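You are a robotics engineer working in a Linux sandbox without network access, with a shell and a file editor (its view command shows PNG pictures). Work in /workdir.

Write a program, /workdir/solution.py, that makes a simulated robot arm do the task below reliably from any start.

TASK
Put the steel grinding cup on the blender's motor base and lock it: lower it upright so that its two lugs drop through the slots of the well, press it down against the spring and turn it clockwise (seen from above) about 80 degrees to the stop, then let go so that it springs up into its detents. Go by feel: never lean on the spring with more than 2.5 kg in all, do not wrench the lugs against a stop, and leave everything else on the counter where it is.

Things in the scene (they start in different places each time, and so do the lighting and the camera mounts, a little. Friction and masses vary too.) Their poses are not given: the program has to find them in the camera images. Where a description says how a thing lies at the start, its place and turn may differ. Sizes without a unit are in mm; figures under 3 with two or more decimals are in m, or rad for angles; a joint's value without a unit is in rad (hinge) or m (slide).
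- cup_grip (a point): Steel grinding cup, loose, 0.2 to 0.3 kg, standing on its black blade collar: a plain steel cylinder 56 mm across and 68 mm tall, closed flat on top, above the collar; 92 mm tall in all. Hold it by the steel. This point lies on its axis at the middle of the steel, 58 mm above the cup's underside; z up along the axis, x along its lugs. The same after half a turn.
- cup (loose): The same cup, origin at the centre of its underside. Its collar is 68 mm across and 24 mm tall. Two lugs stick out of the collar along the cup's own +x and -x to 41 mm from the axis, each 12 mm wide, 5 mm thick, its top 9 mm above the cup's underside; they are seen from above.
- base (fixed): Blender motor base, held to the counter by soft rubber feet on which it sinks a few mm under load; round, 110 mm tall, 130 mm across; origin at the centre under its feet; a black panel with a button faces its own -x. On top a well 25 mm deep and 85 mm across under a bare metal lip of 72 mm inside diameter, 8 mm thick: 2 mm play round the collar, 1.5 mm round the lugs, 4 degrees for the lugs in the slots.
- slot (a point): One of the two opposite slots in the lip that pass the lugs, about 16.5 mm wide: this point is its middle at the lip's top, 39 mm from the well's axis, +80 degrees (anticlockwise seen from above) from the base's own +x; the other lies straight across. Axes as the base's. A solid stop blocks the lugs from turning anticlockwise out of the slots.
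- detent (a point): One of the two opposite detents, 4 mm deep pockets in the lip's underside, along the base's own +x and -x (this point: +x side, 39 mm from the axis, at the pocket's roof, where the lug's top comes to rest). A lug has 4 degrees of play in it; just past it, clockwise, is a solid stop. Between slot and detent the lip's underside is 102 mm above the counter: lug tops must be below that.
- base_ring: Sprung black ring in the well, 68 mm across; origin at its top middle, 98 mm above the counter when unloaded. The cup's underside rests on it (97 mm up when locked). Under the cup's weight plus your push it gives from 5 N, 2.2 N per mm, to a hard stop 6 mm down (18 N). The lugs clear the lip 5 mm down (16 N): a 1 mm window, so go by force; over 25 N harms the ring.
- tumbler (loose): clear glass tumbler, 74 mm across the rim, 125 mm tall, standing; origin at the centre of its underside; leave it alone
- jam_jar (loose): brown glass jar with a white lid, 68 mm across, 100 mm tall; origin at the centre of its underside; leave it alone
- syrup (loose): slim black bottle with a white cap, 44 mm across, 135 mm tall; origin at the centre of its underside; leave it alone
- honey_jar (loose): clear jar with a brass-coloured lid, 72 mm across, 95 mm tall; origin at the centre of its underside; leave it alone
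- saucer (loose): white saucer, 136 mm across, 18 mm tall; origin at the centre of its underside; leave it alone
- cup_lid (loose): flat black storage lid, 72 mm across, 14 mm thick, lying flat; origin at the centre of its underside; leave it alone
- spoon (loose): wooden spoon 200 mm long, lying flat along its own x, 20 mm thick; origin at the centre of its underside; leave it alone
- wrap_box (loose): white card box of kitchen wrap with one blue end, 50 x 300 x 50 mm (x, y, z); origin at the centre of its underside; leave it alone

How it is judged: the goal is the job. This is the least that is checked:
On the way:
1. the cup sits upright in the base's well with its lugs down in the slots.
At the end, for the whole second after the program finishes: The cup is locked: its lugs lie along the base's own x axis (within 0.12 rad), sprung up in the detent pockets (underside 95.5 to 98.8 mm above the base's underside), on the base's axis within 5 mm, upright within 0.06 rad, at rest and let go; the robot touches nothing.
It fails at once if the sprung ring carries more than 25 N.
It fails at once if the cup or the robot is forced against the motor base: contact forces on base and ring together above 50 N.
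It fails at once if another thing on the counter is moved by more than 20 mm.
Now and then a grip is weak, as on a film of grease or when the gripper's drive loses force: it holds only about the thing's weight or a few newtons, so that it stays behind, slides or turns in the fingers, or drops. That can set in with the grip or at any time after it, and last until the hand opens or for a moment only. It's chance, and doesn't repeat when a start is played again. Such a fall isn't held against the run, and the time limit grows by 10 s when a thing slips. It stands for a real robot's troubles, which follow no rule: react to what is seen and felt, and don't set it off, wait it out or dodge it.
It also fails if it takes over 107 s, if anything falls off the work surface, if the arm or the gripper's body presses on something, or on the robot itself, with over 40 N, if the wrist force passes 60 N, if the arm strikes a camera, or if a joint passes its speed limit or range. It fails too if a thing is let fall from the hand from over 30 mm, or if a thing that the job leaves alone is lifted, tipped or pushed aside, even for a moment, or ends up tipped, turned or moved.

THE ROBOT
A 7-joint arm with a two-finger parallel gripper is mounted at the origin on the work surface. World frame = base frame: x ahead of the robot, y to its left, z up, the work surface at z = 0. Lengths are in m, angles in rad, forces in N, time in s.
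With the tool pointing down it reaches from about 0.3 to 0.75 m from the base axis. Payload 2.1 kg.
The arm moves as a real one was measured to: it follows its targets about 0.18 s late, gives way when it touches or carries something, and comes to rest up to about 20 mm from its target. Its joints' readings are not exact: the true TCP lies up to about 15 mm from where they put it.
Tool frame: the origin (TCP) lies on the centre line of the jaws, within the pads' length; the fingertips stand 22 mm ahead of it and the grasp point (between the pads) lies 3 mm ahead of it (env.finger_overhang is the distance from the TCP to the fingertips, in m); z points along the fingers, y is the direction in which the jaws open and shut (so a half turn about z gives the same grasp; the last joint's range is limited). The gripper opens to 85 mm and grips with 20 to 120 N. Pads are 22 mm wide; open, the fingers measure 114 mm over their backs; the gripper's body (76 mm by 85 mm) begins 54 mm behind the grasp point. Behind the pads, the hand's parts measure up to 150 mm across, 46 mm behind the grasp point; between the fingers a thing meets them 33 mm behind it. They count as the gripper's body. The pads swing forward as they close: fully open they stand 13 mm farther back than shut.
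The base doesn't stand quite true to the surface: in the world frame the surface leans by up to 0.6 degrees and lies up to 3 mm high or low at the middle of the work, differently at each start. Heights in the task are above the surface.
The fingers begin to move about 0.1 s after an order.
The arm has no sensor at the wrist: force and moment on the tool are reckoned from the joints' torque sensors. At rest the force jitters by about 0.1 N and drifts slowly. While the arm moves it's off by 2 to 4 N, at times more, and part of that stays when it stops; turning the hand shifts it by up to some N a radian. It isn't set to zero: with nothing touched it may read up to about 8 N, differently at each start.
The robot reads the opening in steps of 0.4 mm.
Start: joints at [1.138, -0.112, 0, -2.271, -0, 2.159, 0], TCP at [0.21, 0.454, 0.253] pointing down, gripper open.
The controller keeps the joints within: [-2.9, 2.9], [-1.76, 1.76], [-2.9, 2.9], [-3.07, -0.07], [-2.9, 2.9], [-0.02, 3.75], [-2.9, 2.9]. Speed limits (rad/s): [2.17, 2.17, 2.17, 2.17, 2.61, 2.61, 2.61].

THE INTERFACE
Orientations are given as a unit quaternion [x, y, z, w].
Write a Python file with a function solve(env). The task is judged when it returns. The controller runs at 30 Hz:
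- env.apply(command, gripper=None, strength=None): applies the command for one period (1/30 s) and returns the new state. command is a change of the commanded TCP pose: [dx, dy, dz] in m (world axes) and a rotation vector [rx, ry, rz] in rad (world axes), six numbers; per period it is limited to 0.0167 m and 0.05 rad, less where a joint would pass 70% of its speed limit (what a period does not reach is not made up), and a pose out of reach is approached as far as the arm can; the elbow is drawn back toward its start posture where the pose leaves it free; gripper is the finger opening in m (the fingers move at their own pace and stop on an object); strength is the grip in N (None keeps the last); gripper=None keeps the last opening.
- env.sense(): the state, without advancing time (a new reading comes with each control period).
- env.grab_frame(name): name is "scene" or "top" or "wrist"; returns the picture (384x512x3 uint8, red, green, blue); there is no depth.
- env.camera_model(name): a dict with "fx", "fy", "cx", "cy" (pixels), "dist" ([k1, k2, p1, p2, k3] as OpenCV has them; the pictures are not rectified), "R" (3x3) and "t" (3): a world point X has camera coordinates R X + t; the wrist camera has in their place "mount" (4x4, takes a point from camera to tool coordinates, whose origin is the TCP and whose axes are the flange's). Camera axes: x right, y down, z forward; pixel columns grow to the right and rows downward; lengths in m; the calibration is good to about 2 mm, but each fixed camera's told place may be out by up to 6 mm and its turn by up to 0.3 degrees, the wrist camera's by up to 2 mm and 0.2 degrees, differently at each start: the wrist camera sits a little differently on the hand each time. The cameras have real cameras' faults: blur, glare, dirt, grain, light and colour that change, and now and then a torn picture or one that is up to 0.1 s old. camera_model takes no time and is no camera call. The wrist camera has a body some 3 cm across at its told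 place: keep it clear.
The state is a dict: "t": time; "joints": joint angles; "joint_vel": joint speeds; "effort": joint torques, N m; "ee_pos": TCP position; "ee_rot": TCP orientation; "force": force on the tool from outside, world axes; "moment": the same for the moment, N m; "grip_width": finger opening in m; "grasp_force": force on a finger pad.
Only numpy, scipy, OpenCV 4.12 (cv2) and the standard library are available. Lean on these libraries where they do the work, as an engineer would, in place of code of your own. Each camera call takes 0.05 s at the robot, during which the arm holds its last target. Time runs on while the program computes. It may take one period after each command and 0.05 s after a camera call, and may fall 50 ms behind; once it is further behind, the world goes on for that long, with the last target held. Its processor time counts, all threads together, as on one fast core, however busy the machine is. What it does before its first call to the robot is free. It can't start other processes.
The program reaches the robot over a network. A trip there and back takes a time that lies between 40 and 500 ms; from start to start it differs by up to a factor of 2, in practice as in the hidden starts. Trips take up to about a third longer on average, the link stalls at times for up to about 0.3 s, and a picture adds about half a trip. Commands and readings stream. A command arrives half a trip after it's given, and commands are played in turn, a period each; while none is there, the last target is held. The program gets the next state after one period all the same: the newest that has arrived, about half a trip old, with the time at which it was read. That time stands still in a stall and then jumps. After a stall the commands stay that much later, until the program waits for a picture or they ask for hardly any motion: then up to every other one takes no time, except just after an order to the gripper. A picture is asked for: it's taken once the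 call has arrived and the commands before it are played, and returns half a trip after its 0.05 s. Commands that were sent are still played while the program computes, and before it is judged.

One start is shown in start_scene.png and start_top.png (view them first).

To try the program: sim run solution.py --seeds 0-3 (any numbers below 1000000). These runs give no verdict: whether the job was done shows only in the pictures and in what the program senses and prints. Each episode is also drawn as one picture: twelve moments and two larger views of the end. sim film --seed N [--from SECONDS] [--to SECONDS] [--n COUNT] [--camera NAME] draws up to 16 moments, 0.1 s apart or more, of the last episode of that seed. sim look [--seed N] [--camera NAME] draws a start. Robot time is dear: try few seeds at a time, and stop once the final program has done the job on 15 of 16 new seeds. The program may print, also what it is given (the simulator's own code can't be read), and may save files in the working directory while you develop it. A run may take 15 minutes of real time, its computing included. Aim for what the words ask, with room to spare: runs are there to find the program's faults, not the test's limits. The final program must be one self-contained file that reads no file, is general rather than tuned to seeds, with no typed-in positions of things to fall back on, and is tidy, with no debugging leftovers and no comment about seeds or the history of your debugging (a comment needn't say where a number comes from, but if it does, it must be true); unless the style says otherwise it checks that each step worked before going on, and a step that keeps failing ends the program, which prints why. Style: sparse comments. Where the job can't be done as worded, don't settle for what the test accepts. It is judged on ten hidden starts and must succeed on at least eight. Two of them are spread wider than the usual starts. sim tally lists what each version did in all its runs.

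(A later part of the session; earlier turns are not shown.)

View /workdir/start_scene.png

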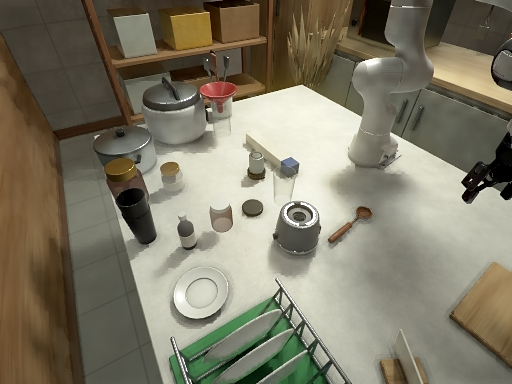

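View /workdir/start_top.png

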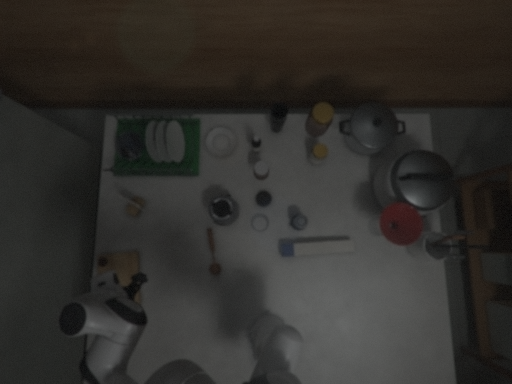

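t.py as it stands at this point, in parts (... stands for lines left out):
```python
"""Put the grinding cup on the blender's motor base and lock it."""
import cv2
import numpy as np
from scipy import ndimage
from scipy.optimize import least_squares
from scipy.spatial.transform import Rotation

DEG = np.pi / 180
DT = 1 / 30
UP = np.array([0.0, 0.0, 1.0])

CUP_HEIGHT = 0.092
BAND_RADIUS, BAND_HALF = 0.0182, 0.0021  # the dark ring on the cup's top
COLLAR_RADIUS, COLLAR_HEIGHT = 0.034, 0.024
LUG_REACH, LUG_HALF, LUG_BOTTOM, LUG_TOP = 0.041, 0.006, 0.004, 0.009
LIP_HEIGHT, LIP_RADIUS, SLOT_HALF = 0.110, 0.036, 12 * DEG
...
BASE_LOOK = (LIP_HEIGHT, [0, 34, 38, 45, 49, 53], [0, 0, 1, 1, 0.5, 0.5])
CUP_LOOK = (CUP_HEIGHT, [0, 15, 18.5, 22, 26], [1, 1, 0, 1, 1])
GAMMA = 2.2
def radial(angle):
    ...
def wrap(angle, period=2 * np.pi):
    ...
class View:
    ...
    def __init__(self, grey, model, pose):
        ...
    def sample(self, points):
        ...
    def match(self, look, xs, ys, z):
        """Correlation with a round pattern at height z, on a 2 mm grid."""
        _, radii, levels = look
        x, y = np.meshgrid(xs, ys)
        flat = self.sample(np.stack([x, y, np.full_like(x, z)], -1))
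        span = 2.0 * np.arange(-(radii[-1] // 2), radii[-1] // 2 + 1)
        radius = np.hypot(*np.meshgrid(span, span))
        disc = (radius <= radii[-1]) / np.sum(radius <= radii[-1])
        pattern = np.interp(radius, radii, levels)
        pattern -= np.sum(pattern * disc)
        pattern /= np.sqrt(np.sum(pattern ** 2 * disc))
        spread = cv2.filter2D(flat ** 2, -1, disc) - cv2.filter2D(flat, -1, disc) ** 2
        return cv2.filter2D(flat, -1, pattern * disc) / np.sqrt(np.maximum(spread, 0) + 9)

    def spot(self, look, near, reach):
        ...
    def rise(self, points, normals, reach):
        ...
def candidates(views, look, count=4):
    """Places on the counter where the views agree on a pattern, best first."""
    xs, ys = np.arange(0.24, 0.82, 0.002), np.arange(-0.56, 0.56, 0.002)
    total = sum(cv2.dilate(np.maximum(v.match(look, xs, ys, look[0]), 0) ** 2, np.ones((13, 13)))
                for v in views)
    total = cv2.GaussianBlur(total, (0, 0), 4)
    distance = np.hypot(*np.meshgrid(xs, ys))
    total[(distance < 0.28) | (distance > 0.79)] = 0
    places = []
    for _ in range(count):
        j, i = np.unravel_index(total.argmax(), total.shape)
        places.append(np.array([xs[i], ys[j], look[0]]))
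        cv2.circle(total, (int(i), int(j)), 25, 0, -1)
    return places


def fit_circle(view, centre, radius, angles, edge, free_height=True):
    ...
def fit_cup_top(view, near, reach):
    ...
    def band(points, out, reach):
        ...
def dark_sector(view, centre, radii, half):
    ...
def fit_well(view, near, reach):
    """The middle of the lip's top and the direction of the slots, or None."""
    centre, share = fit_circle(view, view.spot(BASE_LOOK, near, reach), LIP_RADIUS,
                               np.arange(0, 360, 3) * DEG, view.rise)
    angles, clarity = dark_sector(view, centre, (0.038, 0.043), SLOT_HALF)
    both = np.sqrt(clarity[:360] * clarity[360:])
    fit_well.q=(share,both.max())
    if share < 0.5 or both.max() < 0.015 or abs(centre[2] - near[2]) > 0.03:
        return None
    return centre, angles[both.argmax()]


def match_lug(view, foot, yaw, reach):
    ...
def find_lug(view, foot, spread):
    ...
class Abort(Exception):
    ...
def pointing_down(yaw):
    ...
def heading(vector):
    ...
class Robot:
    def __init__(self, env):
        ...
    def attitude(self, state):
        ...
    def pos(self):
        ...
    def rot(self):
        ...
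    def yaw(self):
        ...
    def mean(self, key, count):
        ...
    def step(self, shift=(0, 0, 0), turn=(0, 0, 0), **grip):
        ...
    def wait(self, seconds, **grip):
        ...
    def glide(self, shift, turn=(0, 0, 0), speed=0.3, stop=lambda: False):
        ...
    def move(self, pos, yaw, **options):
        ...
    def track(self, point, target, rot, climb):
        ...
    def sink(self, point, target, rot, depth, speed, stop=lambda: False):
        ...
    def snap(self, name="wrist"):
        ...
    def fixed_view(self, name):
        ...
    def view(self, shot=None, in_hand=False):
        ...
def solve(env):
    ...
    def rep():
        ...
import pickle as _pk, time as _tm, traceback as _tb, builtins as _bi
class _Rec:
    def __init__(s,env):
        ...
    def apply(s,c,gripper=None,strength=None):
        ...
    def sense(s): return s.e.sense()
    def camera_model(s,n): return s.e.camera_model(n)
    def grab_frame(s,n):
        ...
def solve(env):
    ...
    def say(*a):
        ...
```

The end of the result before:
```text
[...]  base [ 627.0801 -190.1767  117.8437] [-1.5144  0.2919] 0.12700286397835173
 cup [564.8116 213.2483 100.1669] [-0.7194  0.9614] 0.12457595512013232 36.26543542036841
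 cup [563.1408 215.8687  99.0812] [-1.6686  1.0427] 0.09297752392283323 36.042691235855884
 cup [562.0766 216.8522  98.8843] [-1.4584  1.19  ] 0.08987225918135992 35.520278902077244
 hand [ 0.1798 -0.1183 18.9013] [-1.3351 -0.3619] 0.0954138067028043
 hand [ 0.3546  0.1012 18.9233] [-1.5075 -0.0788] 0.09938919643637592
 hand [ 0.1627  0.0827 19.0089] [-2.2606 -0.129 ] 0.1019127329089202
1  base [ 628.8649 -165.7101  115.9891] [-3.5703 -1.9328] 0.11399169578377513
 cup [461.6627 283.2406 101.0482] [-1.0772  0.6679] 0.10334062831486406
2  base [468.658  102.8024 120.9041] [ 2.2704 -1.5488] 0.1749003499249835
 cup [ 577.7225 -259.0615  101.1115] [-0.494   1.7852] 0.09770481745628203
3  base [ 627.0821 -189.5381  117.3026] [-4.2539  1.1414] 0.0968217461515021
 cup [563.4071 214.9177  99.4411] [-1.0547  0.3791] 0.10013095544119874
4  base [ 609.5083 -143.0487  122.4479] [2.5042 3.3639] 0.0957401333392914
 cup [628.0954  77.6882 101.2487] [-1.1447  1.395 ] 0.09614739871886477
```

```bash
cd /workdir; cat > solution.py <<'E'
"""Put the grinding cup on the blender's motor base and lock it.

The wrist camera finds the well and the cup, and measures how the cup sits in the fingers.
The cup is stood in the well and gripped afresh, so that it lies flat on the sprung ring,
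then pressed and turned by feel.
"""
import cv2
import numpy as np
from scipy import ndimage
from scipy.optimize import least_squares
from scipy.spatial.transform import Rotation

DEG = np.pi / 180
DT = 1 / 30
UP = np.array([0.0, 0.0, 1.0])

CUP_HEIGHT, CUP_WEIGHT = 0.092, 2.5
BAND_RADIUS, BAND_HALF = 0.0182, 0.0021  # the dark ring on the cup's top
LUG_REACH, LUG_HALF, LUG_BOTTOM, LUG_TOP = 0.041, 0.006, 0.004, 0.009
LIP_HEIGHT, LIP_RADIUS, SLOT_HALF = 0.110, 0.036, 12 * DEG
SEAT_DEPTH = 0.012  # from the lip's top down to the sprung ring
STOP_ANGLE = 83 * DEG

# Height of the top face, and its brightness against the radius in mm.
BASE_LOOK = (LIP_HEIGHT, [0, 34, 38, 45, 49, 53], [0, 0, 1, 1, 0.5, 0.5])
CUP_LOOK = (CUP_HEIGHT, [0, 15, 18.5, 22, 26], [1, 1, 0, 1, 1])

GRIP_DEPTH = 0.024  # from the cup's top down to the TCP
GRIP_FORCE, OPEN = 80, 0.085
CARRY_CLEARANCE = 0.05  # from the lip's top up to the cup's underside
TOUCH_FORCE, PRESS_FORCE = 4.0, 19.5
STOP_TORQUE = 0.3
TRACK_GAIN = 1.3


class Abort(Exception):
    """A step keeps failing."""


def radial(angle):
    return np.stack([np.cos(angle), np.sin(angle), np.zeros_like(angle)], -1)


def heading(vector):
    return np.arctan2(vector[1], vector[0])


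def wrap(angle, period=2 * np.pi):
    return (angle + period / 2) % period - period / 2


def about_z(angle):
    return Rotation.from_euler("z", angle)


def pointing_down(yaw):
    return Rotation.from_euler("xz", [np.pi, yaw])


def uprighting(axis):
    return Rotation.align_vectors([UP], [axis])[0]


# ---------------------------------------------------------------- vision

class View:
    """A grey picture, and the 4x4 pose of its camera in a frame with z up."""

    def __init__(self, grey, model, pose):
        self.grey, self.model, self.pose = grey, model, pose
        self.eye = pose[:3, 3]

    def sample(self, points):
        m = self.model
        local = (points - self.eye) @ self.pose[:3, :3]
        x, y = local[..., 0] / local[..., 2], local[..., 1] / local[..., 2]
        k1, k2, p1, p2, k3 = m["dist"]
        r2 = np.minimum(x * x + y * y, 1.5)
        gain = 1 + r2 * (k1 + r2 * (k2 + r2 * k3))
        u = m["fx"] * (x * gain + 2 * p1 * x * y + p2 * (r2 + 2 * x * x)) + m["cx"]
        v = m["fy"] * (y * gain + p1 * (r2 + 2 * y * y) + 2 * p2 * x * y) + m["cy"]
        return ndimage.map_coordinates(self.grey, [v, u], order=1, mode="nearest")

    def match(self, look, xs, ys, z):
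        """Correlation with a round pattern at height z, on a 2 mm grid."""
        _, radii, levels = look
        x, y = np.meshgrid(xs, ys)
        flat = self.sample(np.stack([x, y, np.full_like(x, z)], -1))
        span = 2.0 * np.arange(-(radii[-1] // 2), radii[-1] // 2 + 1)
        radius = np.hypot(*np.meshgrid(span, span))
        disc = (radius <= radii[-1]) / np.sum(radius <= radii[-1])
        pattern = np.interp(radius, radii, levels)
        pattern -= np.sum(pattern * disc)
        pattern /= np.sqrt(np.sum(pattern ** 2 * disc))
        spread = cv2.filter2D(flat ** 2, -1, disc) - cv2.filter2D(flat, -1, disc) ** 2
        return cv2.filter2D(flat, -1, pattern * disc) / np.sqrt(np.maximum(spread, 0) + 9)

    def spot(self, look, near, reach):
        """The best match of a pattern within reach of a point, at that point's height."""
        pad = look[1][-1] // 2
        cells = pad + round(reach / 0.002)
        span = 0.002 * np.arange(-cells, cells + 1)
        score = self.match(look, near[0] + span, near[1] + span, near[2])[pad:-pad, pad:-pad]
        j, i = np.unravel_index(score.argmax(), score.shape)
        return near + [span[pad + i], span[pad + j], 0]

    def rise(self, points, normals, offsets):
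        """Relative rise in light per mm, at offsets 0.1 mm apart along each point's normal."""
        wide = offsets[0] + 1e-4 * np.arange(-15, len(offsets) + 15)
        light = (self.sample(points[:, None] + normals[:, None] * wide[:, None]) / 255) ** 2.2
        slope = 10 * ndimage.gaussian_filter1d(light, 5, axis=1, order=1)[:, 15:-15]
        return slope / (light.mean(1, keepdims=True) + 0.002)

    def band(self, points, normals, offsets):
        """Like rise, for the middle of the dark ring on the cup's top."""
        outer = self.rise(points + BAND_HALF * normals, normals, offsets)
        inner = self.rise(points - BAND_HALF * normals, normals, offsets)
        return np.sqrt(np.maximum(outer, 0) * np.maximum(-inner, 0))


def candidates(views, look, count):
    """Places on the counter where the views agree on a pattern, best first."""
    xs, ys = np.arange(0.24, 0.82, 0.002), np.arange(-0.56, 0.56, 0.002)
    total = sum(cv2.dilate(np.maximum(v.match(look, xs, ys, look[0]), 0) ** 2, np.ones((13, 13)))
                for v in views)
    total = cv2.GaussianBlur(total, (0, 0), 4)
    distance = np.hypot(*np.meshgrid(xs, ys))
    total[(distance < 0.28) | (distance > 0.79)] = 0
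    places = []
    for _ in range(count):
        j, i = np.unravel_index(total.argmax(), total.shape)
        places.append(np.array([xs[i], ys[j], look[0]]))
        cv2.circle(total, (int(i), int(j)), 25, 0, -1)
    return places


def fit_circle(view, edge, centre, radius, angles, passes):
    """Fit a circle of known radius; returns its centre, its axis and the share of it that fits.

    Each pass has a search reach and a count of free numbers out of x, y, z and two tilts.
    """
    pose = np.r_[centre, 0, 0]
    for reach, free in passes:
        out = Rotation.from_rotvec([*pose[3:], 0]).apply(radial(angles))
        offsets = np.arange(-reach, reach, 1e-4)
        strength = edge(pose[:3] + radius * out, out, offsets)
        seen = strength.max(1) > 0.08
        rays = pose[:3] + (radius + offsets[strength.argmax(1), None]) * out - view.eye

        def misfit(p):
            p = np.r_[p, pose[free:]]
            axis = np.array([p[4], -p[3], 1])
            hits = view.eye + rays * ((p[:3] - view.eye) @ axis / (rays @ axis))[:, None]
            return 1e3 * (np.linalg.norm(hits - p[:3], axis=1) - radius) * seen

        fit = least_squares(misfit, pose[:free], loss="cauchy", f_scale=reach * 120, max_nfev=20,
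                            x_scale=[1e-3, 1e-3, 1e-3, 0.02, 0.02][:free])
        pose[:free] = fit.x
    axis = Rotation.from_rotvec([*pose[3:], 0]).apply(UP)
    return pose[:3], axis, np.mean(seen & (np.abs(fit.fun) < 0.5))


def fit_cup(view, near, reach, heights=(0, 0.012, -0.012)):
    """The middle of the cup's top and its axis, or None."""
    best, best_share = None, 0.6
    for dz in heights:
        start = view.spot(CUP_LOOK, near + dz * UP, reach + abs(dz))
        top, axis, share = fit_circle(view, view.band, start, BAND_RADIUS, np.arange(0, 360, 3) * DEG,
                                      [(0.005, 3), (0.003, 3), (0.002, 5), (0.0015, 5)])
        if share > best_share and abs(top[2] - start[2]) < 0.03 and axis[2] > np.cos(20 * DEG):
            best, best_share = (top, axis), share
        if best_share > 0.85:
            break
    print("   cupfit", best and (best[0]*1e3, best[1][:2]/DEG), best_share)  #D
    return best


def fit_well(view, near, reach):
    """The middle of the lip's top and the direction of the slots, or None."""
    centre, _, share = fit_circle(view, view.rise, view.spot(BASE_LOOK, near, reach), LIP_RADIUS,
                                  np.arange(0, 360, 3) * DEG, [(0.005, 3), (0.003, 3), (0.002, 3)])
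    step = 0.5 * DEG
    angles = np.arange(720) * step
    lip = view.sample(centre + radial(angles)[:, None] * np.linspace(0.038, 0.043, 6)[:, None])
    slope = ndimage.gaussian_filter1d(np.log(lip + 8).mean(1), 3, order=1, mode="wrap")
    half = round(SLOT_HALF / step)
    gap = np.maximum(np.roll(slope, -half), 0) * np.maximum(-np.roll(slope, half), 0)
    both = (gap[:360] * gap[360:]) ** 0.25
    print("   wellfit", centre*1e3, angles[both.argmax()]/DEG, share, both.max())  #D
    if share < 0.45 or both.max() < 0.04 or abs(centre[2] - near[2]) > 0.03:
        return None
    return centre, angles[both.argmax()]


def refit_well(view, centre, facing):
    """Correct the well's place from the part of the lip that a held cup leaves in sight."""
    arc = facing + np.r_[-60:-15:2, 16:61:2] * DEG
    found, _, share = fit_circle(view, view.rise, centre, LIP_RADIUS, arc, [(0.004, 2), (0.002, 2)])
    print("   refit", (found-centre)*1e3, share)  #D
    return found if share > 0.7 and np.linalg.norm(found - centre) < 0.004 else centre


def match_lug(view, foot, yaw):
    """Look for a lug pointing along yaw from the cup's underside; returns its clarity and tip."""
    cell, pad, cells = 0.00025, 48, 72
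    along, across = radial(yaw), radial(yaw + np.pi / 2)
    span = cell * np.arange(-cells, cells + 1)
    origin = foot + LUG_REACH * along + LUG_TOP * UP
    patch = np.log(view.sample(origin + span[:, None, None] * along + span[:, None] * across) + 25)
    half = round(LUG_HALF / cell)
    area = ndimage.uniform_filter(patch, (10, 12))
    around = np.min([np.roll(area, s, (0, 1)) for s in ((-12, 0), (8, half + 14), (8, -half - 14))], 0)
    inside = np.roll(ndimage.uniform_filter(patch, (12, 2 * half - 12)), 12, 0)
    end = ndimage.gaussian_filter(patch, (2.5, 8), order=(1, 0))
    side = ndimage.gaussian_filter(patch, (5, 2.5), order=(0, 1))
    cues = [around - inside, end, np.roll(side, (12, -half), (0, 1)), -np.roll(side, (12, half), (0, 1))]
    score = np.maximum(cues, 0).prod(0)[pad:-pad, pad:-pad] ** 0.25
    i, j = np.unravel_index(score.argmax(), score.shape)
    seen = origin + span[pad + i] * along + span[pad + j] * across
    # The outline ends at the lug's lower edge, a little farther along the line of sight.
    deeper = (seen - view.eye) * (LUG_TOP - LUG_BOTTOM) / (view.eye[2] - seen[2])
    return score.max(), seen + (deeper @ along) * along


def find_lug(view, foot, spread):
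    """The tip of a lug within spread degrees of the camera's side of the cup, or None."""
    yaws = heading(view.eye - foot) + np.arange(-spread, spread + 1, 10) * DEG
    _, tip = max((match_lug(view, foot, yaw) for yaw in yaws), key=lambda found: found[0])
    clarity, tip = match_lug(view, foot, heading(tip - foot))
    print("   lug", np.linalg.norm((tip-foot)[:2])*1e3, heading(foot-tip)/DEG, clarity)  #D
    return tip if clarity > 0.045 else None


# ---------------------------------------------------------------- robot

class Robot:
    def __init__(self, env):
        self.env = env
        self.models = {name: env.camera_model(name) for name in ("scene", "top", "wrist")}
        self.state = env.sense()
        self.history = [self.state]
        self.lean = Rotation.identity()
        self.aim_pos, self.aim_rot = self.pos, self.rot

    def correction(self, pos):
        """From the orientation the joints report to the true one; it swings round with the arm."""
        swing = about_z(heading(pos))
        return swing * self.lean * swing.inv()

    def attitude(self, state):
        return self.correction(state["ee_pos"]) * Rotation.from_quat(state["ee_rot"])

    def level_on(self, axis):
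        """Learn the correction from the axis of something that stands upright."""
        self.lean = uprighting(about_z(-heading(self.pos)).apply(axis)) * self.lean
        print("   lean", self.lean.as_rotvec()/DEG)  #D

    @property
    def pos(self):
        return np.array(self.state["ee_pos"])

    @property
    def rot(self):
        return self.attitude(self.state)

    @property
    def yaw(self):
        return heading(self.rot.apply([1, 0, 0]))

    @property
    def holding(self):
        return 0.048 < self.state["grip_width"] < 0.062

    def push(self, count=3):
        """Upward force on the tool, with the reading's offset still in it."""
        return np.mean([s["force"][2] for s in self.history[-count:]])

    def twist(self, count=3):
        """Moment against a clockwise turn, with the reading's offset still in it."""
        return np.mean([s["moment"][2] for s in self.history[-count:]])

    def step(self, shift=(0, 0, 0), turn=(0, 0, 0), **grip):
        self.aim_pos = self.aim_pos + shift
        self.aim_rot = Rotation.from_rotvec(turn) * self.aim_rot
        self.state = self.env.apply(np.r_[shift, turn], **grip)
        self.history.append(self.state)

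    def wait(self, seconds, **grip):
        for _ in range(round(seconds / DT)):
            self.step(**grip)

    def move(self, pos, yaw=None, stop=lambda: False):
        """Move smoothly to a place, the hand pointing down; False if cut short."""
        start = self.aim_pos
        attitude = self.correction(start) * self.aim_rot
        first = heading(attitude.apply([1, 0, 0]))
        tilt = (attitude * pointing_down(first).inv()).as_rotvec()
        # The last joint cannot turn through the back, so yaws count from the arm's own direction.
        wrist = wrap((first if yaw is None else yaw) - heading(pos)) - wrap(first - heading(start))
        spin = wrist + heading(pos) - heading(start)
        length = np.linalg.norm(pos - start)
        seconds = max(0.3, length / 0.3, 2.5 * np.sqrt(length), abs(spin) / 0.85, abs(wrist) / 0.95)
        for u in np.linspace(0, 1, int(np.ceil(seconds / DT)) + 1)[1:]:
            u = u * u * (3 - 2 * u)
            place = start + u * (pos - start)
            rot = (self.correction(place).inv() * Rotation.from_rotvec((1 - u) * tilt)
                   * pointing_down(first + u * spin))
            self.step(place - self.aim_pos, (rot * self.aim_rot.inv()).as_rotvec())
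            if stop():
                return False
        return True

    def rise_to(self, z, **options):
        return z <= self.aim_pos[2] or self.move(np.r_[self.aim_pos[:2], z], **options)

    def track(self, point, target, rot, climb=0.0):
        """Steer a point of the tool over a target for one period; returns what is left to go."""
        arm = self.rot.apply(point)
        error = target - self.pos - arm
        turn = TRACK_GAIN * DT * (rot * self.rot.inv()).as_rotvec()
        shift = TRACK_GAIN * DT * error - np.cross(turn, arm)
        self.step([shift[0], shift[1], climb * DT], turn)
        return error

    def approach(self, point, target, rot, speed=0.04):
        """Bring a point of the tool to a target from above; False if the hand meets something."""
        offset = self.push()
        for _ in range(4):
            error = self.track(point, target, rot)
            askew = np.linalg.norm((rot * self.rot.inv()).as_rotvec()[:2])
            if np.abs(error).max() < 0.0015 and askew < 0.3 * DEG:
                break
            count = int(abs(error[2]) / speed / DT) + 1
            for climb in [error[2] / count / DT] * count + [0] * 13:
                self.track(point, target, rot, climb)
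                if self.push() - offset > 12:
                    return False
        print("   approach", (target - self.pos - self.rot.apply(point))*1e3, (rot * self.rot.inv()).as_rotvec()/DEG)  #D
        return True

    def close(self):
        """True if the fingers have shut firmly on the cup."""
        self.wait(0.6, gripper=0.0, strength=GRIP_FORCE)
        for _ in range(30):
            if self.state["grasp_force"] > 0.7 * GRIP_FORCE:
                break
            self.step()
        self.wait(0.1)
        print("   grip", self.state["grip_width"], self.state["grasp_force"])  #D
        return self.holding and self.state["grasp_force"] > 0.25 * GRIP_FORCE

    def open(self):
        for _ in range(60):
            self.step(gripper=OPEN)
            if self.state["grip_width"] > OPEN - 0.008:
                return
        raise Abort("the gripper does not open")

    def snap(self, name="wrist"):
        grey = cv2.cvtColor(self.env.grab_frame(name), cv2.COLOR_RGB2GRAY).astype(float)
        self.state = self.env.sense()
        return grey, self.state

    def fixed_view(self, name):
        model, pose = self.models[name], np.eye(4)
        pose[:3, :3] = np.transpose(model["R"])
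        pose[:3, 3] = -pose[:3, :3] @ model["t"]
        return View(self.snap(name)[0], model, pose)

    def view(self, shot=None):
        """A wrist picture, new or kept, placed in the world."""
        grey, state = shot or self.snap()
        pose = np.eye(4)
        pose[:3, :3], pose[:3, 3] = self.attitude(state).as_matrix(), state["ee_pos"]
        return View(grey, self.models["wrist"], pose @ self.models["wrist"]["mount"])

    def look(self, fit, *args):
        """Run a fit on a wrist picture, and on a second one if the first is no good."""
        for _ in range(2):
            self.shot = self.snap()
            found = fit(self.view(self.shot), *args)
            if found is not None:
                return found
        return None


# ---------------------------------------------------------------- the job

class Job:
    def __init__(self, env):
        self.robot = Robot(env)
        self.well = self.slot = self.well_shot = None
        # How the cup is held, in the tool frame: its top, its underside and its orientation.
        self.top = self.foot = self.held = None

    def run(self):
        views = self.survey()
        self.find_base(views)
        places = candidates(views, CUP_LOOK, 3)
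        for _ in range(5):
            top, yaw = self.find_cup(places)
            if self.is_seated(top):
                break
            if self.pick(top, yaw) and self.carry() and self.seat():
                break
            print("The cup did not stay in the grip: looking for it again.")
            places = self.places_after_slip(top)
        else:
            raise Abort("the cup could not be brought into the well")
        self.lock()

    def survey(self):
        robot = self.robot
        robot.rise_to(0.25)
        views = [robot.fixed_view("scene"), robot.fixed_view("top")]
        for y in sorted((0.18, -0.16), key=lambda y: abs(y - robot.pos[1])):
            robot.move(np.array([0.52, y, 0.35]), 0.0)
            robot.wait(0.2)
            views.append(robot.view())
        return views

    def find_base(self, views):
        robot = self.robot
        for place in candidates(views, BASE_LOOK, 3):
            robot.move(place + 0.15 * UP, 0.0)
            robot.wait(0.3)
            found = robot.look(fit_well, place, 0.04)
            if found is None:
                continue
            well, slot = found
            # Of the two slots, take the one that keeps the last joint's turn nearest its middle.
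            middle = heading(well) + STOP_ANGLE / 2
            self.slot = middle + wrap(slot - middle, np.pi)
            robot.move(well + 0.075 * UP, self.slot)
            robot.wait(0.5)
            if robot.look(fit_well, well, 0.015) is not None:
                self.well, self.well_shot = well, robot.shot
                self.place_well()
                return
        raise Abort("the motor base was not found")

    def place_well(self):
        """Place the well from its close picture, with the latest correction of the hand's lean."""
        found = fit_well(self.robot.view(self.well_shot), self.well, 0.015)
        if found is not None:
            self.well, self.slot = found[0], self.slot + wrap(found[1] - self.slot, np.pi)

    def on_base(self, top):
        return np.linalg.norm((top - self.well)[:2]) < 0.05

    def is_seated(self, top):
        offset = top - self.well - CUP_HEIGHT * UP
        return np.linalg.norm(offset[:2]) < 0.008 and offset[2] < -0.65 * SEAT_DEPTH

    def find_cup(self, places):
        """Returns the cup's top, and the hand's yaw that puts a lug before the camera."""
        robot = self.robot
        for place in places:
            robot.rise_to(self.well[2] + 0.1)
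            robot.move(place + 0.12 * UP, self.slot if self.on_base(place) else 0.0)
            robot.wait(0.3)
            found = robot.look(fit_cup, place, 0.04)
            if found is None:
                continue
            top, axis = found
            if self.on_base(top):
                return top, self.slot
            for turn in (0, 60, -60):
                yaw = heading(top) * bool(turn) + turn * DEG
                if turn:
                    robot.move(top + 0.11 * UP, yaw)
                    robot.wait(0.4)
                    top, axis = robot.look(fit_cup, top, 0.015) or (top, axis)
                foot = top - CUP_HEIGHT * axis
                tip = find_lug(robot.view(robot.shot), foot, 40)
                if tip is not None:
                    return top, heading(foot - tip)
            raise Abort("the cup's lugs were not found")
        raise Abort("no upright cup was found")

    def places_after_slip(self, last):
        """Where the cup may be now, the likeliest first."""
        robot = self.robot
        robot.open()
        if self.on_base(robot.pos):
            yield self.well + (CUP_HEIGHT - SEAT_DEPTH / 2) * UP
        else:
            yield np.r_[robot.pos[:2], last[2]]
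        yield from candidates(self.survey(), CUP_LOOK, 2)

    def pick(self, top, yaw):
        """Grip the cup, lift it a little and measure how it is held."""
        robot = self.robot
        robot.move(top + 0.03 * UP, yaw)
        robot.wait(0.4)
        found = robot.look(fit_cup, top, 0.015)
        if found is None:
            return False
        if not self.on_base(top):
            robot.level_on(found[1])
            self.place_well()
        top, _ = fit_cup(robot.view(robot.shot), found[0], 0.01) or found
        if not (robot.approach(-GRIP_DEPTH * UP, top, pointing_down(yaw)) and robot.close()):
            return False
        low = robot.aim_pos[2]
        robot.rise_to(low + 0.04)
        robot.wait(0.2)
        if self.measure_hold():
            return True
        offset = robot.push()
        while robot.holding and robot.aim_pos[2] > low and robot.push() - offset < TOUCH_FORCE + 2:
            robot.step(-0.03 * DT * UP)
        robot.wait(0.3)
        return False

    def see_held(self, heights=(0, -0.012, -0.024)):
        """The held cup's top and axis in the world, or None if it is gone."""
        robot = self.robot
        if not robot.holding:
            return None
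        return robot.look(fit_cup, robot.pos + GRIP_DEPTH * UP, 0.008, heights)

    def measure_hold(self):
        robot = self.robot
        for attempt in range(3):
            if attempt or self.on_base(robot.pos):
                # Another background for the lug.
                robot.rise_to(self.carry_height())
                robot.move(robot.aim_pos - 0.07 * radial(robot.yaw + attempt * 2.0))
                robot.wait(0.3)
            found = self.see_held()
            if found is None or found[0][2] - robot.pos[2] < GRIP_DEPTH - 0.007:
                return False
            top, axis = found
            tip = find_lug(robot.view(robot.shot), top - CUP_HEIGHT * axis, 10)
            if tip is None:
                continue
            top, tip = robot.rot.inv().apply([top - robot.pos, tip - robot.pos])
            axis = robot.rot.inv().apply(axis)
            lugs = radial(np.arcsin((top[1] - tip[1]) / LUG_REACH))
            self.top, self.foot = top, tip + LUG_REACH * lugs + LUG_TOP * UP
            self.held = Rotation.align_vectors([axis * [1, 0, 1], lugs], [UP, [1, 0, 0]], [np.inf, 1])[0]
            print("   hold", top*1e3, self.foot*1e3, axis[:2]/DEG, heading(lugs)/DEG)  #D
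            return True
        raise Abort("the lug of the held cup was not found")

    def carry_height(self):
        return self.well[2] + CUP_HEIGHT - GRIP_DEPTH + CARRY_CLEARANCE

    def carry(self):
        robot = self.robot
        rot = about_z(self.slot) * self.held.inv()
        above = np.r_[(self.well - rot.apply(self.foot))[:2], self.carry_height()]

        def lost():
            return not robot.holding

        return (robot.rise_to(above[2], stop=lost)
                and robot.move(above, heading(rot.apply([1, 0, 0])), stop=lost))

    def seat(self):
        """Lower the cup through the slots on to the ring; False if it left the fingers."""
        robot = self.robot
        rot = about_z(self.slot) * self.held.inv()
        for _ in range(3):
            robot.approach(self.foot, self.well + 0.03 * UP, rot) if _ else robot.wait(0.3)
            found = self.see_held()
            if found is None:
                return False
            top = robot.rot.inv().apply(found[0] - robot.pos)
            if np.linalg.norm(top - self.top) > 0.002:
                print("The cup has slid in the fingers.")
                self.foot, self.top = self.foot + (top - self.top) * [0, 0, 1], top
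            refit_well(robot.view(robot.shot), self.well, self.slot + np.pi)
            self.lower(rot)
            found = self.see_held()
            if found is None:
                return False
            print("   seated", (found[0]-self.well)*1e3)  #D
            refit_well(robot.view(robot.shot), self.well, self.slot + np.pi)
            if self.is_seated(found[0]):
                return True
            print("The cup rests on the lip: lifting it to try again.")
            robot.rise_to(robot.pos[2] + 0.04)
        raise Abort("the cup does not drop into the well")

    def lower(self, rot):
        """Sink to a light touch; if that is on the lip, slide and rock about until the cup drops."""
        robot = self.robot
        offset, searched, height = robot.push(), 0.0, np.inf
        for _ in range(round(16 / DT)):
            if height > 0.005:
                offset = robot.push(10)
            force = robot.push() - offset
            if height < -0.65 * SEAT_DEPTH and force > TOUCH_FORCE - 1 or height < -2 * SEAT_DEPTH:
                break
            if searched > 8 or not robot.holding:
                break
            if searched or force > TOUCH_FORCE - 1.5:
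                searched += DT * (height > -0.65 * SEAT_DEPTH)
            size = np.clip((searched - 1) / 4, 0, 1)
            target = self.well + 0.003 * size * radial(2.2 * searched)
            rock = about_z(4 * DEG * size * np.sin(1.5 * searched))
            fastest = 0.02 if height > 0.025 else 0.01
            climb = np.clip(0.003 * (force - TOUCH_FORCE - 1), -fastest, 0.01) if height < 0.015 else -fastest
            error = robot.track(self.foot, target, rock * rot, climb)
            height = -error[2]
            if _ % 10 == 0: print("   lower", -error*1e3, (robot.rot*rot.inv()).as_rotvec()/DEG, round(force,1), round(searched,1))  #D
        robot.wait(0.2)

    def lock(self):
        robot = self.robot
        # The least and the most that the cup can have turned from the slots.
        turned = np.array([-3.0, 3.0]) * DEG
        force, rest = PRESS_FORCE, None
        top, axis = self.release()
        for _ in range(5):
            if rest is None:
                rest = top[2]
                robot.level_on(axis)
                top, axis = fit_cup(robot.view(robot.shot), top, 0.01) or (top, axis)
            if abs(wrap(robot.yaw - self.slot)) > 20 * DEG:
                robot.move(robot.aim_pos, self.slot)
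            yaw = robot.yaw
            robot.approach(-GRIP_DEPTH * UP, top, pointing_down(yaw))
            zero, level = robot.push(10) - CUP_WEIGHT, robot.pos[2]
            outcome = "slipped"
            if robot.close() and self.press(zero, force, level):
                outcome = self.turn(zero, turned)
            print("   outcome", outcome, turned/DEG)  #D
            caught = self.ease_off(zero, level, outcome == "stop")
            top, axis = self.release()
            print("   height", (top[2]-rest)*1e3, caught)  #D
            if caught and abs(top[2] - rest + 0.001) < 0.0022:
                robot.rise_to(robot.pos[2] + 0.09)
                robot.wait(0.4)
                print("The cup is locked.")
                return
            print(f"The cup is not locked yet (turn: {outcome}): gripping it again.")
            if outcome == "blocked":
                force = min(force + 1, PRESS_FORCE + 1.5)
        robot.rise_to(robot.pos[2] + 0.09)
        raise Abort("the cup could not be locked")

    def release(self):
        """Open the fingers and see how the cup stands in the well."""
        robot = self.robot
        robot.open()
        robot.wait(0.1)
        found = robot.look(fit_cup, self.well + (CUP_HEIGHT - SEAT_DEPTH) * UP, 0.01)
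        if found is None:
            raise Abort("the cup is not seen in the well")
        return found

    def press(self, zero, force, level):
        """Press the ring down to its stop; False if the cup slides in the fingers."""
        robot = self.robot
        place, rot = robot.pos, pointing_down(robot.yaw)
        for _ in range(round(9 / DT)):
            short = force - (robot.push() - zero)
            if _ % 10 == 0: print("   press", (robot.pos-place)*1e3, round(robot.push()-zero,1), (robot.rot*rot.inv()).as_rotvec()/DEG)  #D
            if short < 0:
                robot.wait(0.3)
                return True
            if level - robot.pos[2] > 0.013:
                break
            robot.track(np.zeros(3), place, rot, -min(0.0012 + 0.0016 * short, 0.016))
        return False

    def turn(self, zero, turned):
        """Turn clockwise until something resists, and keep the bounds in turned up to date."""
        robot = self.robot
        axis = robot.correction(robot.pos).inv().apply(-UP)
        before, start, height, free = turned.copy(), robot.yaw, robot.pos[2], robot.twist(8)
        while True:
            angle = wrap(start - robot.yaw)
            turned[:] = before + angle
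            if robot.history[-1] is robot.state and len(robot.history) % 10 == 0: print("   turn", round(angle/DEG,1), round((robot.pos[2]-height)*1e3,2), round(robot.push()-zero,1), round(robot.twist()-free,2))  #D
            if robot.twist() - free > 0.7:
                outcome = "stop" if turned[1] > STOP_ANGLE - 8 * DEG else "blocked"
                break
            if angle > 100 * DEG or height - robot.pos[2] > 0.003:
                return "slipped"
            careful = turned[0] < 6 * DEG or turned[1] > STOP_ANGLE - 14 * DEG
            robot.step(turn=axis * DT * (3.5 if careful else 20) * DEG)
        for _ in range(20):
            robot.step(turn=-axis * 7 * DEG / 20)
        return outcome

    def ease_off(self, zero, level, tug):
        """Take the push off; with tug, go on to feel whether the lugs hold the cup down."""
        robot = self.robot
        place, rot = robot.pos, pointing_down(robot.yaw)
        goal = -3.0 if tug else CUP_WEIGHT + 1
        for _ in range(round(7 / DT)):
            excess = robot.push() - zero - goal
            if _ % 10 == 0: print("   ease", (robot.pos-place)*1e3, (robot.pos[2]-level)*1e3, round(robot.push()-zero,1), (robot.rot*rot.inv()).as_rotvec()/DEG, round(robot.twist(),2))  #D
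            if excess < 0:
                return tug
            if robot.pos[2] > level + 0.005:
                break
            robot.track(np.zeros(3), place, rot, min(0.004 + 0.002 * excess, 0.025))
        return False


def solve(env):
    try:
        Job(env).run()
    except Abort as reason:
        print(f"Giving up: {reason}.")
E
cat > sweep.py <<'E'

_lock=Job.lock
def _sweep(self):
    r=self.robot;rot=about_z(self.slot)*self.held.inv();top0=self.see_held()
    while (r.pos+r.rot.apply(self.foot)-self.well)[2]<-.0105 and r.aim_pos[2]-r.pos[2]<.012: r.track(self.foot,self.well,rot,.01)
    r.wait(.3)
    for a in(0,180,90,270):
        d=radial(self.slot+a*DEG);o=[]
        for i in range(75 if a in(0,90) else 120):
            r.step(d*.005*DT)
            if i%8==0: o.append((round(float(radial(self.slot+(a%180)*DEG)@(r.pos+r.rot.apply(self.foot)-self.well))*1e3,1),round(float(r.state['force']@d),1)))
        print('sweep',a,o,(r.pos+r.rot.apply(self.foot)-self.well)[2])
        if a in(180,270):
            for i in range(20): r.step(-d*.0075/20)
    r.approach(self.foot,self.well-.0115*UP,rot);self.see_held()
    _lock(self)
Job.lock=_sweep
E
cat solution.py sweep.py rec.py > t.py; sim run t.py --seeds 3 | tee o.txt
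```

```text
seed 3: ran (89.6 s, 0.8 s of it while the program computed)
  peaks (forces smoothed over 0.04 s; joint_speed as a share of its limit): {'wrist_N': 8.17, 'joint_speed': 0.55}
  printed:
    6.1    wellfit [ 628.8303 -191.3562  122.7726] 105.5 0.7833333333333333 0.133637566512999
    9.1    wellfit [ 627.1444 -189.9921  117.5629] 105.5 0.85 0.1608647560385118
    9.1    wellfit [ 627.1444 -189.9921  117.5629] 105.5 0.85 0.1608647560385118
    13.0    cupfit (array([564.9053, 213.3796, 100.0936]), array([-1.1178,  0.8678])) 1.0
    13.0    lug 37.4806269113237 19.95727472595975 0.09333385460957375
    14.5    cupfit (array([563.2017, 215.5056,  99.1368]), array([-2.0723,  0.1454])) 1.0
    14.5    lean [0.8842 1.8804 0.    ]
    14.5    wellfit [ 624.9055 -188.243   118.3106] 105.5 0.7833333333333333 0.17387760481307424
    14.5    cupfit (array([562.2381, 215.5701,  99.1116]), array([0.0062, 0.0053])) 1.0
    17.2    approach [ 0.5753  0.9619 -1.077 ] [ 0.1884  0.1126 -0.4501]
    17.9    grip 0.054740000000000004 84.86068725585938
    18.6    cupfit None 0.6
    18.6    cupfit None 0.6
    21.1 The cup did not stay in the grip: looking for it again.
    23.2    cupfit (array([559.2069, 209.0589, 100.2571]), array([0.6513, 0.2096])) 1.0
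    23.2    lug 37.747304650872934 20.533140584615836 0.10343264681913196
    24.7    cupfit (array([560.5066, 211.2825,  99.2972]), array([0.007 , 0.1367])) 1.0
    24.7    lean [1.0096 1.8257 0.0025]
    24.7    wellfit [ 625.0439 -188.0995  118.3724] 105.5 0.7833333333333333 0.1740607232286568
    24.7    cupfit (array([560.5014, 211.3461,  99.3107]), array([-0.0056, -0.0017])) 1.0
    27.9    approach [0.0642 0.1496 0.4751] [ 0.098   0.0471 -0.1367]
    28.6    grip 0.054740000000000004 85.10725378990173
    29.3    cupfit None 0.6
    29.3    cupfit None 0.6
    31.7 The cup did not stay in the grip: looking for it again.
    33.9    cupfit (array([555.8604, 207.8496, 100.1385]), array([0.5224, 0.289 ])) 1.0
    33.9    lug 38.250880411591545 19.032758717635325 0.10958769448647908
    35.4    cupfit (array([557.0995, 209.8754,  99.2708]), array([-0.0125,  0.1389])) 1.0
    35.4    lean [1.144  1.7884 0.0049]
    35.4    wellfit [ 625.1512 -187.9442  118.4451] 105.5 0.7833333333333333 0.1743271258799883
    35.4    cupfit (array([557.0977, 209.9447,  99.2614]), array([-0.0311,  0.0383])) 1.0
    38.1    approach [ 0.1745 -0.101  -1.0994] [ 0.0297  0.0244 -0.1128]
    38.8    grip 0.054740000000000004 85.11607646942139
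    39.5    cupfit (array([559.158 , 210.8457, 129.4239]), array([-0.033 , -0.2706])) 0.9916666666666667
    39.5    lug 37.479920991415945 20.55279929098014 0.1349450697278684
    39.5    hold [  0.6149   0.1427 -23.4878] [ 3.6645  0.1427 68.2066] [0.3448 0.2784] -0.7143663709238397
    43.3    cupfit (array([ 620.8964, -188.4813,  250.8413]), array([0.846 , 0.9102])) 0.9833333333333333
    43.3    refit [0.4439 3.3184 0.    ] 0.9130434782608695
    43.6    lower [-5.4125  1.5769 40.7931] [-0.7284  0.3831 -0.9071] 1.2 0.0
    44.0    lower [-5.39    1.5825 40.7886] [-0.6789  0.3859 -0.9009] 0.1 0.0
    44.3    lower [-6.5525  1.1687 35.9468] [-0.3725  0.7898 -0.5318] -0.0 0.0
    44.7    lower [-7.0416  0.7037 29.3741] [-0.0756  1.1848 -0.1748] -0.2 0.0
    45.0    lower [-4.4182  0.2271 23.4439] [0.0185 0.9181 0.0078] -0.0 0.0
    45.3    lower [-0.2572 -0.4467 17.1544] [0.0302 0.4296 0.0617] -0.4 0.0
    45.6    lower [ 2.399  -0.7311 13.6779] [0.0608 0.1148 0.0653] -0.2 0.0
    46.0    lower [ 3.9198 -0.7861 11.2916] [ 0.1175 -0.055   0.0676] 0.1 0.0
    46.3    lower [ 4.6119 -0.7035  8.6665] [ 0.1808 -0.1114  0.0664] 0.0 0.0
    46.6    lower [ 3.3328 -0.0248  4.8554] [ 0.2568 -0.1113  0.0687] 0.1 0.0
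    47.0    lower [1.8729 0.6372 1.2384] [ 0.317  -0.1024  0.0691] 0.2 0.0
    47.3    lower [ 1.5127  0.8351 -0.1827] [ 0.336  -0.155   0.0651] 2.4 0.0
    47.6    lower [ 1.5158  0.8791 -0.6377] [ 0.3491 -0.1908  0.059 ] 4.6 0.3
    48.0    lower [ 1.51    0.9128 -0.8298] [ 0.3589 -0.2049  0.0554] 5.6 0.7
    48.3    lower [ 1.5107  0.9138 -0.8368] [ 0.3654 -0.2061  0.0538] 5.6 1.0
    48.6    lower [ 1.749   0.8655 -0.8309] [ 0.3667 -0.2058  0.055 ] 5.8 1.3
    49.0    lower [ 1.9463  1.1736 -0.8361] [ 0.3639 -0.2053  0.057 ] 5.8 1.7
    49.3    lower [ 1.7228  1.5732 -0.8348] [ 0.2604 -0.1765  0.1864] 5.4 2.0
    49.6    lower [ 1.0081  1.6739 -0.8062] [ 0.1619 -0.1496  0.3073] 5.2 2.3
    50.0    lower [ 0.2543  1.2047 -0.7692] [ 0.1304 -0.1424  0.343 ] 5.2 2.7
    50.3    lower [-0.0325  0.1839 -0.7547] [ 0.1291 -0.1429  0.3393] 5.0 3.0
    50.6    lower [ 0.5158 -0.89   -0.7479] [ 0.1289 -0.1419  0.2562] 5.1 3.3
    51.0    lower [ 2.0061 -0.9839 -0.6915] [ 0.1375 -0.1516 -0.6171] 4.5 3.7
    51.3    lower [ 3.6811 -0.0457 -0.6591] [ 0.1413 -0.1662 -1.4942] 4.3 4.0
    51.6    lower [ 4.4181  1.6452 -0.6606] [ 0.1095 -0.1588 -1.752 ] 3.9 4.3
    52.0    lower [ 3.7216  3.3565 -0.804 ] [-0.0236 -0.1457 -1.5897] 4.6 4.7
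    52.3    lower [ 1.7679  4.2324 -0.9554] [-0.234  -0.2272 -1.3642] 4.7 5.0
    52.6    lower [-0.8319  2.8535 -1.0855] [-0.2624 -0.2584  0.0158] 4.9 5.3
    53.0    lower [-3.0518 -0.8186 -1.1507] [-0.1529 -0.2667  2.1415] 5.7 5.7
    53.3    lower [-2.9947 -3.9842 -1.1666] [-0.106  -0.2835  3.3523] 5.9 6.0
    53.6    lower [-1.2012 -5.1838 -1.1578] [-0.1048 -0.2844  3.478 ] 6.0 6.3
    54.0    lower [ 0.8929 -4.7963 -1.1018] [-0.1025 -0.2809  3.4801] 5.5 6.7
    54.3    lower [ 2.4209 -2.6804 -1.0144] [-0.0856 -0.2852  2.4091] 5.2 7.0
    54.6    lower [ 2.7463  0.4314 -0.9435] [-0.0777 -0.2799 -0.0255] 4.6 7.3
    55.0    lower [ 1.577   2.6262 -0.9419] [-0.0745 -0.2659 -2.2929] 4.6 7.7
    55.3    lower [-0.471   2.806  -0.9362] [-0.0734 -0.2611 -3.6081] 4.5 8.0
    55.6    cupfit (array([ 625.6011, -191.0903,  209.0376]), array([0.0427, 0.299 ])) 0.9833333333333333
    55.6    seated [ 0.4499 -3.1461 90.5926]
    55.6    refit [1.4029 2.5273 0.    ] 0.391304347826087
    55.6 The cup rests on the lip: lifting it to try again.
    59.9    approach [-0.5688 -0.2641  1.1368] [-0.0552  0.0687 -0.2193]
    59.9    cupfit (array([ 625.8929, -190.8784,  237.6012]), array([0.2852, 0.0722])) 0.9916666666666667
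    59.9    refit [-0.1914  0.4275  0.    ] 0.9782608695652174
    60.3    lower [ 0.3164  0.3514 27.6629] [ 0.0471 -0.0997  0.2212] -0.0 0.0
    60.6    lower [ 0.3408  0.3405 27.5443] [ 0.0419 -0.1171  0.2225] 0.1 0.0
    61.0    lower [-0.3566  0.5722 22.6173] [ 0.0463 -0.1082  0.2306] 0.3 0.0
    61.3    lower [-0.4652  0.593  15.8108] [ 0.0667 -0.0371  0.2392] -0.2 0.0
    61.6    lower [-0.1913  0.5209 12.7868] [ 0.0684 -0.0272  0.2436] -0.0 0.0
    62.0    lower [-0.0075  0.4742  9.6002] [ 0.0694 -0.0228  0.2486] -0.2 0.0
    62.3    lower [0.1116 0.4352 6.2992] [ 0.0695 -0.0207  0.2521] 0.0 0.0
    62.6    lower [0.153  0.4223 2.882 ] [ 0.0687 -0.0203  0.2566] 0.1 0.0
    63.0    lower [ 0.1918  0.4379 -0.2102] [ 0.066  -0.0302  0.2597] 1.0 0.0
    63.3    lower [ 0.1695  0.4251 -0.5703] [ 0.059  -0.0567  0.2614] 3.0 0.1
    63.6    lower [ 0.16    0.4373 -0.9163] [ 0.0514 -0.0787  0.2617] 4.6 0.4
    64.0    lower [ 0.1555  0.451  -1.0202] [ 0.0499 -0.0857  0.262 ] 5.1 0.7
    64.3    lower [ 0.1885  0.4203 -1.0241] [ 0.0502 -0.0855  0.2642] 5.1 1.1
    64.6    lower [ 0.4534  0.4309 -1.0185] [ 0.0506 -0.0835  0.2626] 5.0 1.4
    65.0    lower [ 0.585   0.7877 -1.015 ] [ 0.0497 -0.0853  0.2622] 5.0 1.7
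    65.3    lower [ 0.2841  1.2411 -1.019 ] [ 0.0503 -0.0857  0.2625] 5.1 2.1
    65.6    lower [-0.4099  1.3285 -1.0119] [ 0.0509 -0.0851  0.2626] 5.1 2.4
    66.0    lower [-1.1102  0.7686 -1.0249] [ 0.0495 -0.0876  0.2593] 5.1 2.7
    66.3    lower [-1.2008 -0.2743 -1.0143] [ 0.0473 -0.0939  0.011 ] 4.9 3.1
    66.6    lower [-0.1611 -1.3339 -0.9361] [ 0.0319 -0.1402 -0.7046] 4.7 3.4
    67.0    lower [ 1.5544 -1.6579 -0.8462] [ 0.0179 -0.1845 -1.536 ] 4.4 3.7
    67.3    lower [ 3.0682 -0.7564 -0.8125] [ 0.0122 -0.2021 -2.0428] 4.3 4.1
    67.5    lower [ 3.5232  0.9617 -0.7919] [ 0.0113 -0.2025 -2.0797] 4.2 4.4
    67.9    lower [ 2.5937  2.6905 -0.8239] [ 0.0125 -0.2005 -2.0762] 4.3 4.7
    68.3    lower [ 0.6107  3.3792 -0.8678] [ 0.016  -0.1964 -2.0729] 4.6 5.1
    68.6    lower [-1.6705  2.0264 -1.1191] [-0.0689 -0.1457 -0.8322] 5.4 5.4
    68.9    lower [-3.0428 -1.2707 -1.2833] [-0.109  -0.1259  1.5191] 6.4 5.7
    69.3    lower [-2.7937 -4.4406 -1.3951] [-0.1034 -0.1253  3.7451] 7.1 6.1
    69.6    lower [-1.0339 -5.7961 -1.3849] [-0.0968 -0.1315  4.6597] 7.3 6.4
    70.0    lower [ 0.9922 -5.1102 -1.3975] [-0.0953 -0.1257  4.6617] 7.3 6.7
    70.3    lower [ 2.1592 -3.0402 -1.2911] [-0.0872 -0.1323  4.0193] 6.4 7.1
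    70.6    lower [ 2.6505  0.2053 -0.8679] [-0.1005 -0.1783  1.3774] 4.0 7.4
    71.0    lower [ 1.8747  3.0355 -0.6065] [-0.1059 -0.1825 -1.9873] 1.9 7.7
    71.5    cupfit (array([ 626.8944, -189.6162,  209.3308]), array([0.2931, 0.3285])) 0.9916666666666667
    71.5    seated [ 1.7432 -1.672  90.8858]
    71.5    refit [ 0.6852 -0.0366  0.    ] 0.7608695652173914
    71.5 The cup rests on the lip: lifting it to try again.
    75.5    approach [ 1.1717  0.0612 -0.5025] [ 0.0012 -0.2692 -0.3473]
    75.5    cupfit (array([ 625.5681, -191.3944,  239.7624]), array([0.4346, 0.119 ])) 0.9916666666666667
    75.5    refit [0.084  0.3194 0.    ] 1.0
    75.8    lower [-0.3028 -0.3535 29.8569] [-0.0559  0.0845  0.3446] -0.1 0.0
    76.2    lower [-0.182  -0.4101 29.824 ] [-0.0632  0.0589  0.3438] 0.0 0.0
    76.5    lower [-0.5648 -0.2879 25.2511] [-0.0769  0.0031  0.3524] 0.0 0.0
    76.8    lower [-0.5859 -0.3041 17.9955] [-0.0718  0.0155  0.3594] -0.2 0.0
    77.2    lower [-0.4309 -0.3786 13.4327] [-0.0677  0.0292  0.3633] 0.1 0.0
    77.5    lower [-0.2883 -0.4247 10.5522] [-0.0716  0.0153  0.3656] 0.1 0.0
    77.8    lower [-0.2017 -0.4804  7.1269] [-0.0706  0.0156  0.3697] -0.2 0.0
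    78.2    lower [-0.1328 -0.4128  3.8156] [-0.0473  0.009   0.3544] -0.2 0.0
    78.5    lower [-0.0782 -0.2414  0.4894] [-0.0057 -0.0016  0.327 ] -0.1 0.0
    78.8    lower [-0.0257 -0.1829 -0.383 ] [ 0.0014 -0.0349  0.3144] 1.9 0.0
    79.2    lower [-0.0311 -0.1532 -0.8039] [-0.0003 -0.0676  0.3088] 3.9 0.2
    79.5    lower [-0.0386 -0.1109 -1.0625] [ 0.0006 -0.0825  0.3059] 5.2 0.5
    79.8    lower [-0.0431 -0.1025 -1.0931] [ 0.0022 -0.0817  0.3046] 5.4 0.9
    80.2    lower [ 0.086  -0.1672 -1.0931] [ 0.0026 -0.0838  0.2613] 5.2 1.2
    80.5    lower [ 0.371   0.0092 -1.0924] [ 0.0036 -0.0877  0.1851] 5.2 1.5
    80.8    lower [ 0.3625  0.4557 -1.08  ] [ 0.0036 -0.0864  0.183 ] 5.2 1.9
    81.2    lower [-0.1283  0.8107 -1.0878] [ 0.0033 -0.0879  0.1827] 5.2 2.2
    81.5    lower [-0.884   0.6583 -1.0827] [ 0.0037 -0.0872  0.1838] 5.1 2.5
    81.8    lower [-1.3787 -0.118  -1.0676] [ 0.003  -0.0925  0.0127] 5.2 2.9
    82.2    lower [-0.916  -1.1956 -1.0196] [ 0.014  -0.1382 -0.5656] 4.8 3.2
    82.5    lower [ 0.5168 -1.8159 -0.9256] [ 0.0164 -0.1809 -1.3004] 4.6 3.5
    82.8    lower [ 2.2716 -1.3971 -0.8858] [ 0.0174 -0.2103 -1.9642] 4.4 3.9
    83.2    lower [ 3.4178  0.0017 -0.8727] [ 0.0196 -0.2145 -2.1314] 4.2 4.2
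    83.5    lower [ 3.3439  1.8692 -0.8606] [ 0.0209 -0.2141 -2.13  ] 4.0 4.5
    83.8    lower [ 1.9064  3.3269 -0.9062] [ 0.0242 -0.2118 -2.1236] 4.4 4.9
    84.2    lower [-0.3914  3.1332 -1.0669] [ 0.0302 -0.1974 -1.4455] 4.6 5.2
    84.5    lower [-2.3159  1.0886 -1.2288] [ 0.0663 -0.1997  0.3075] 6.1 5.5
    84.8    lower [-2.7082 -1.6893 -1.2448] [ 0.1661 -0.246   2.6469] 6.8 5.9
    85.2    lower [-1.5408 -3.7348 -1.2423] [ 0.2038 -0.2707  4.2279] 7.3 6.2
    85.5    lower [ 0.5645 -4.0469 -1.255 ] [ 0.2046 -0.2721  4.436 ] 7.1 6.5
    85.8    lower [ 2.3487 -2.8219 -1.2418] [ 0.2032 -0.2742  4.4362] 7.2 6.9
    86.2    lower [ 3.5022 -0.2653 -0.8391] [ 0.1914 -0.314   2.9169] 4.9 7.2
    86.4    lower [ 3.3462  3.0499 -0.5735] [ 0.1857 -0.3238  0.5862] 3.1 7.5
    86.8    lower [ 2.1636  5.822  -0.5533] [ 0.1767 -0.2938 -3.14  ] 2.5 7.9
    87.2    cupfit (array([ 625.9068, -187.9915,  205.3774]), array([0.7079, 0.0339])) 0.9916666666666667
    87.2    seated [ 0.7556 -0.0473 86.9323]
    87.2    refit [0.3731 0.1557 0.    ] 0.8043478260869565
    87.2 The cup rests on the lip: lifting it to try again.
    88.1 Giving up: the cup does not drop into the well.
    d/r_88703.pkl
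seed 3 drawn, picture: /workdir/pics/film_9_3.png
1 run
```

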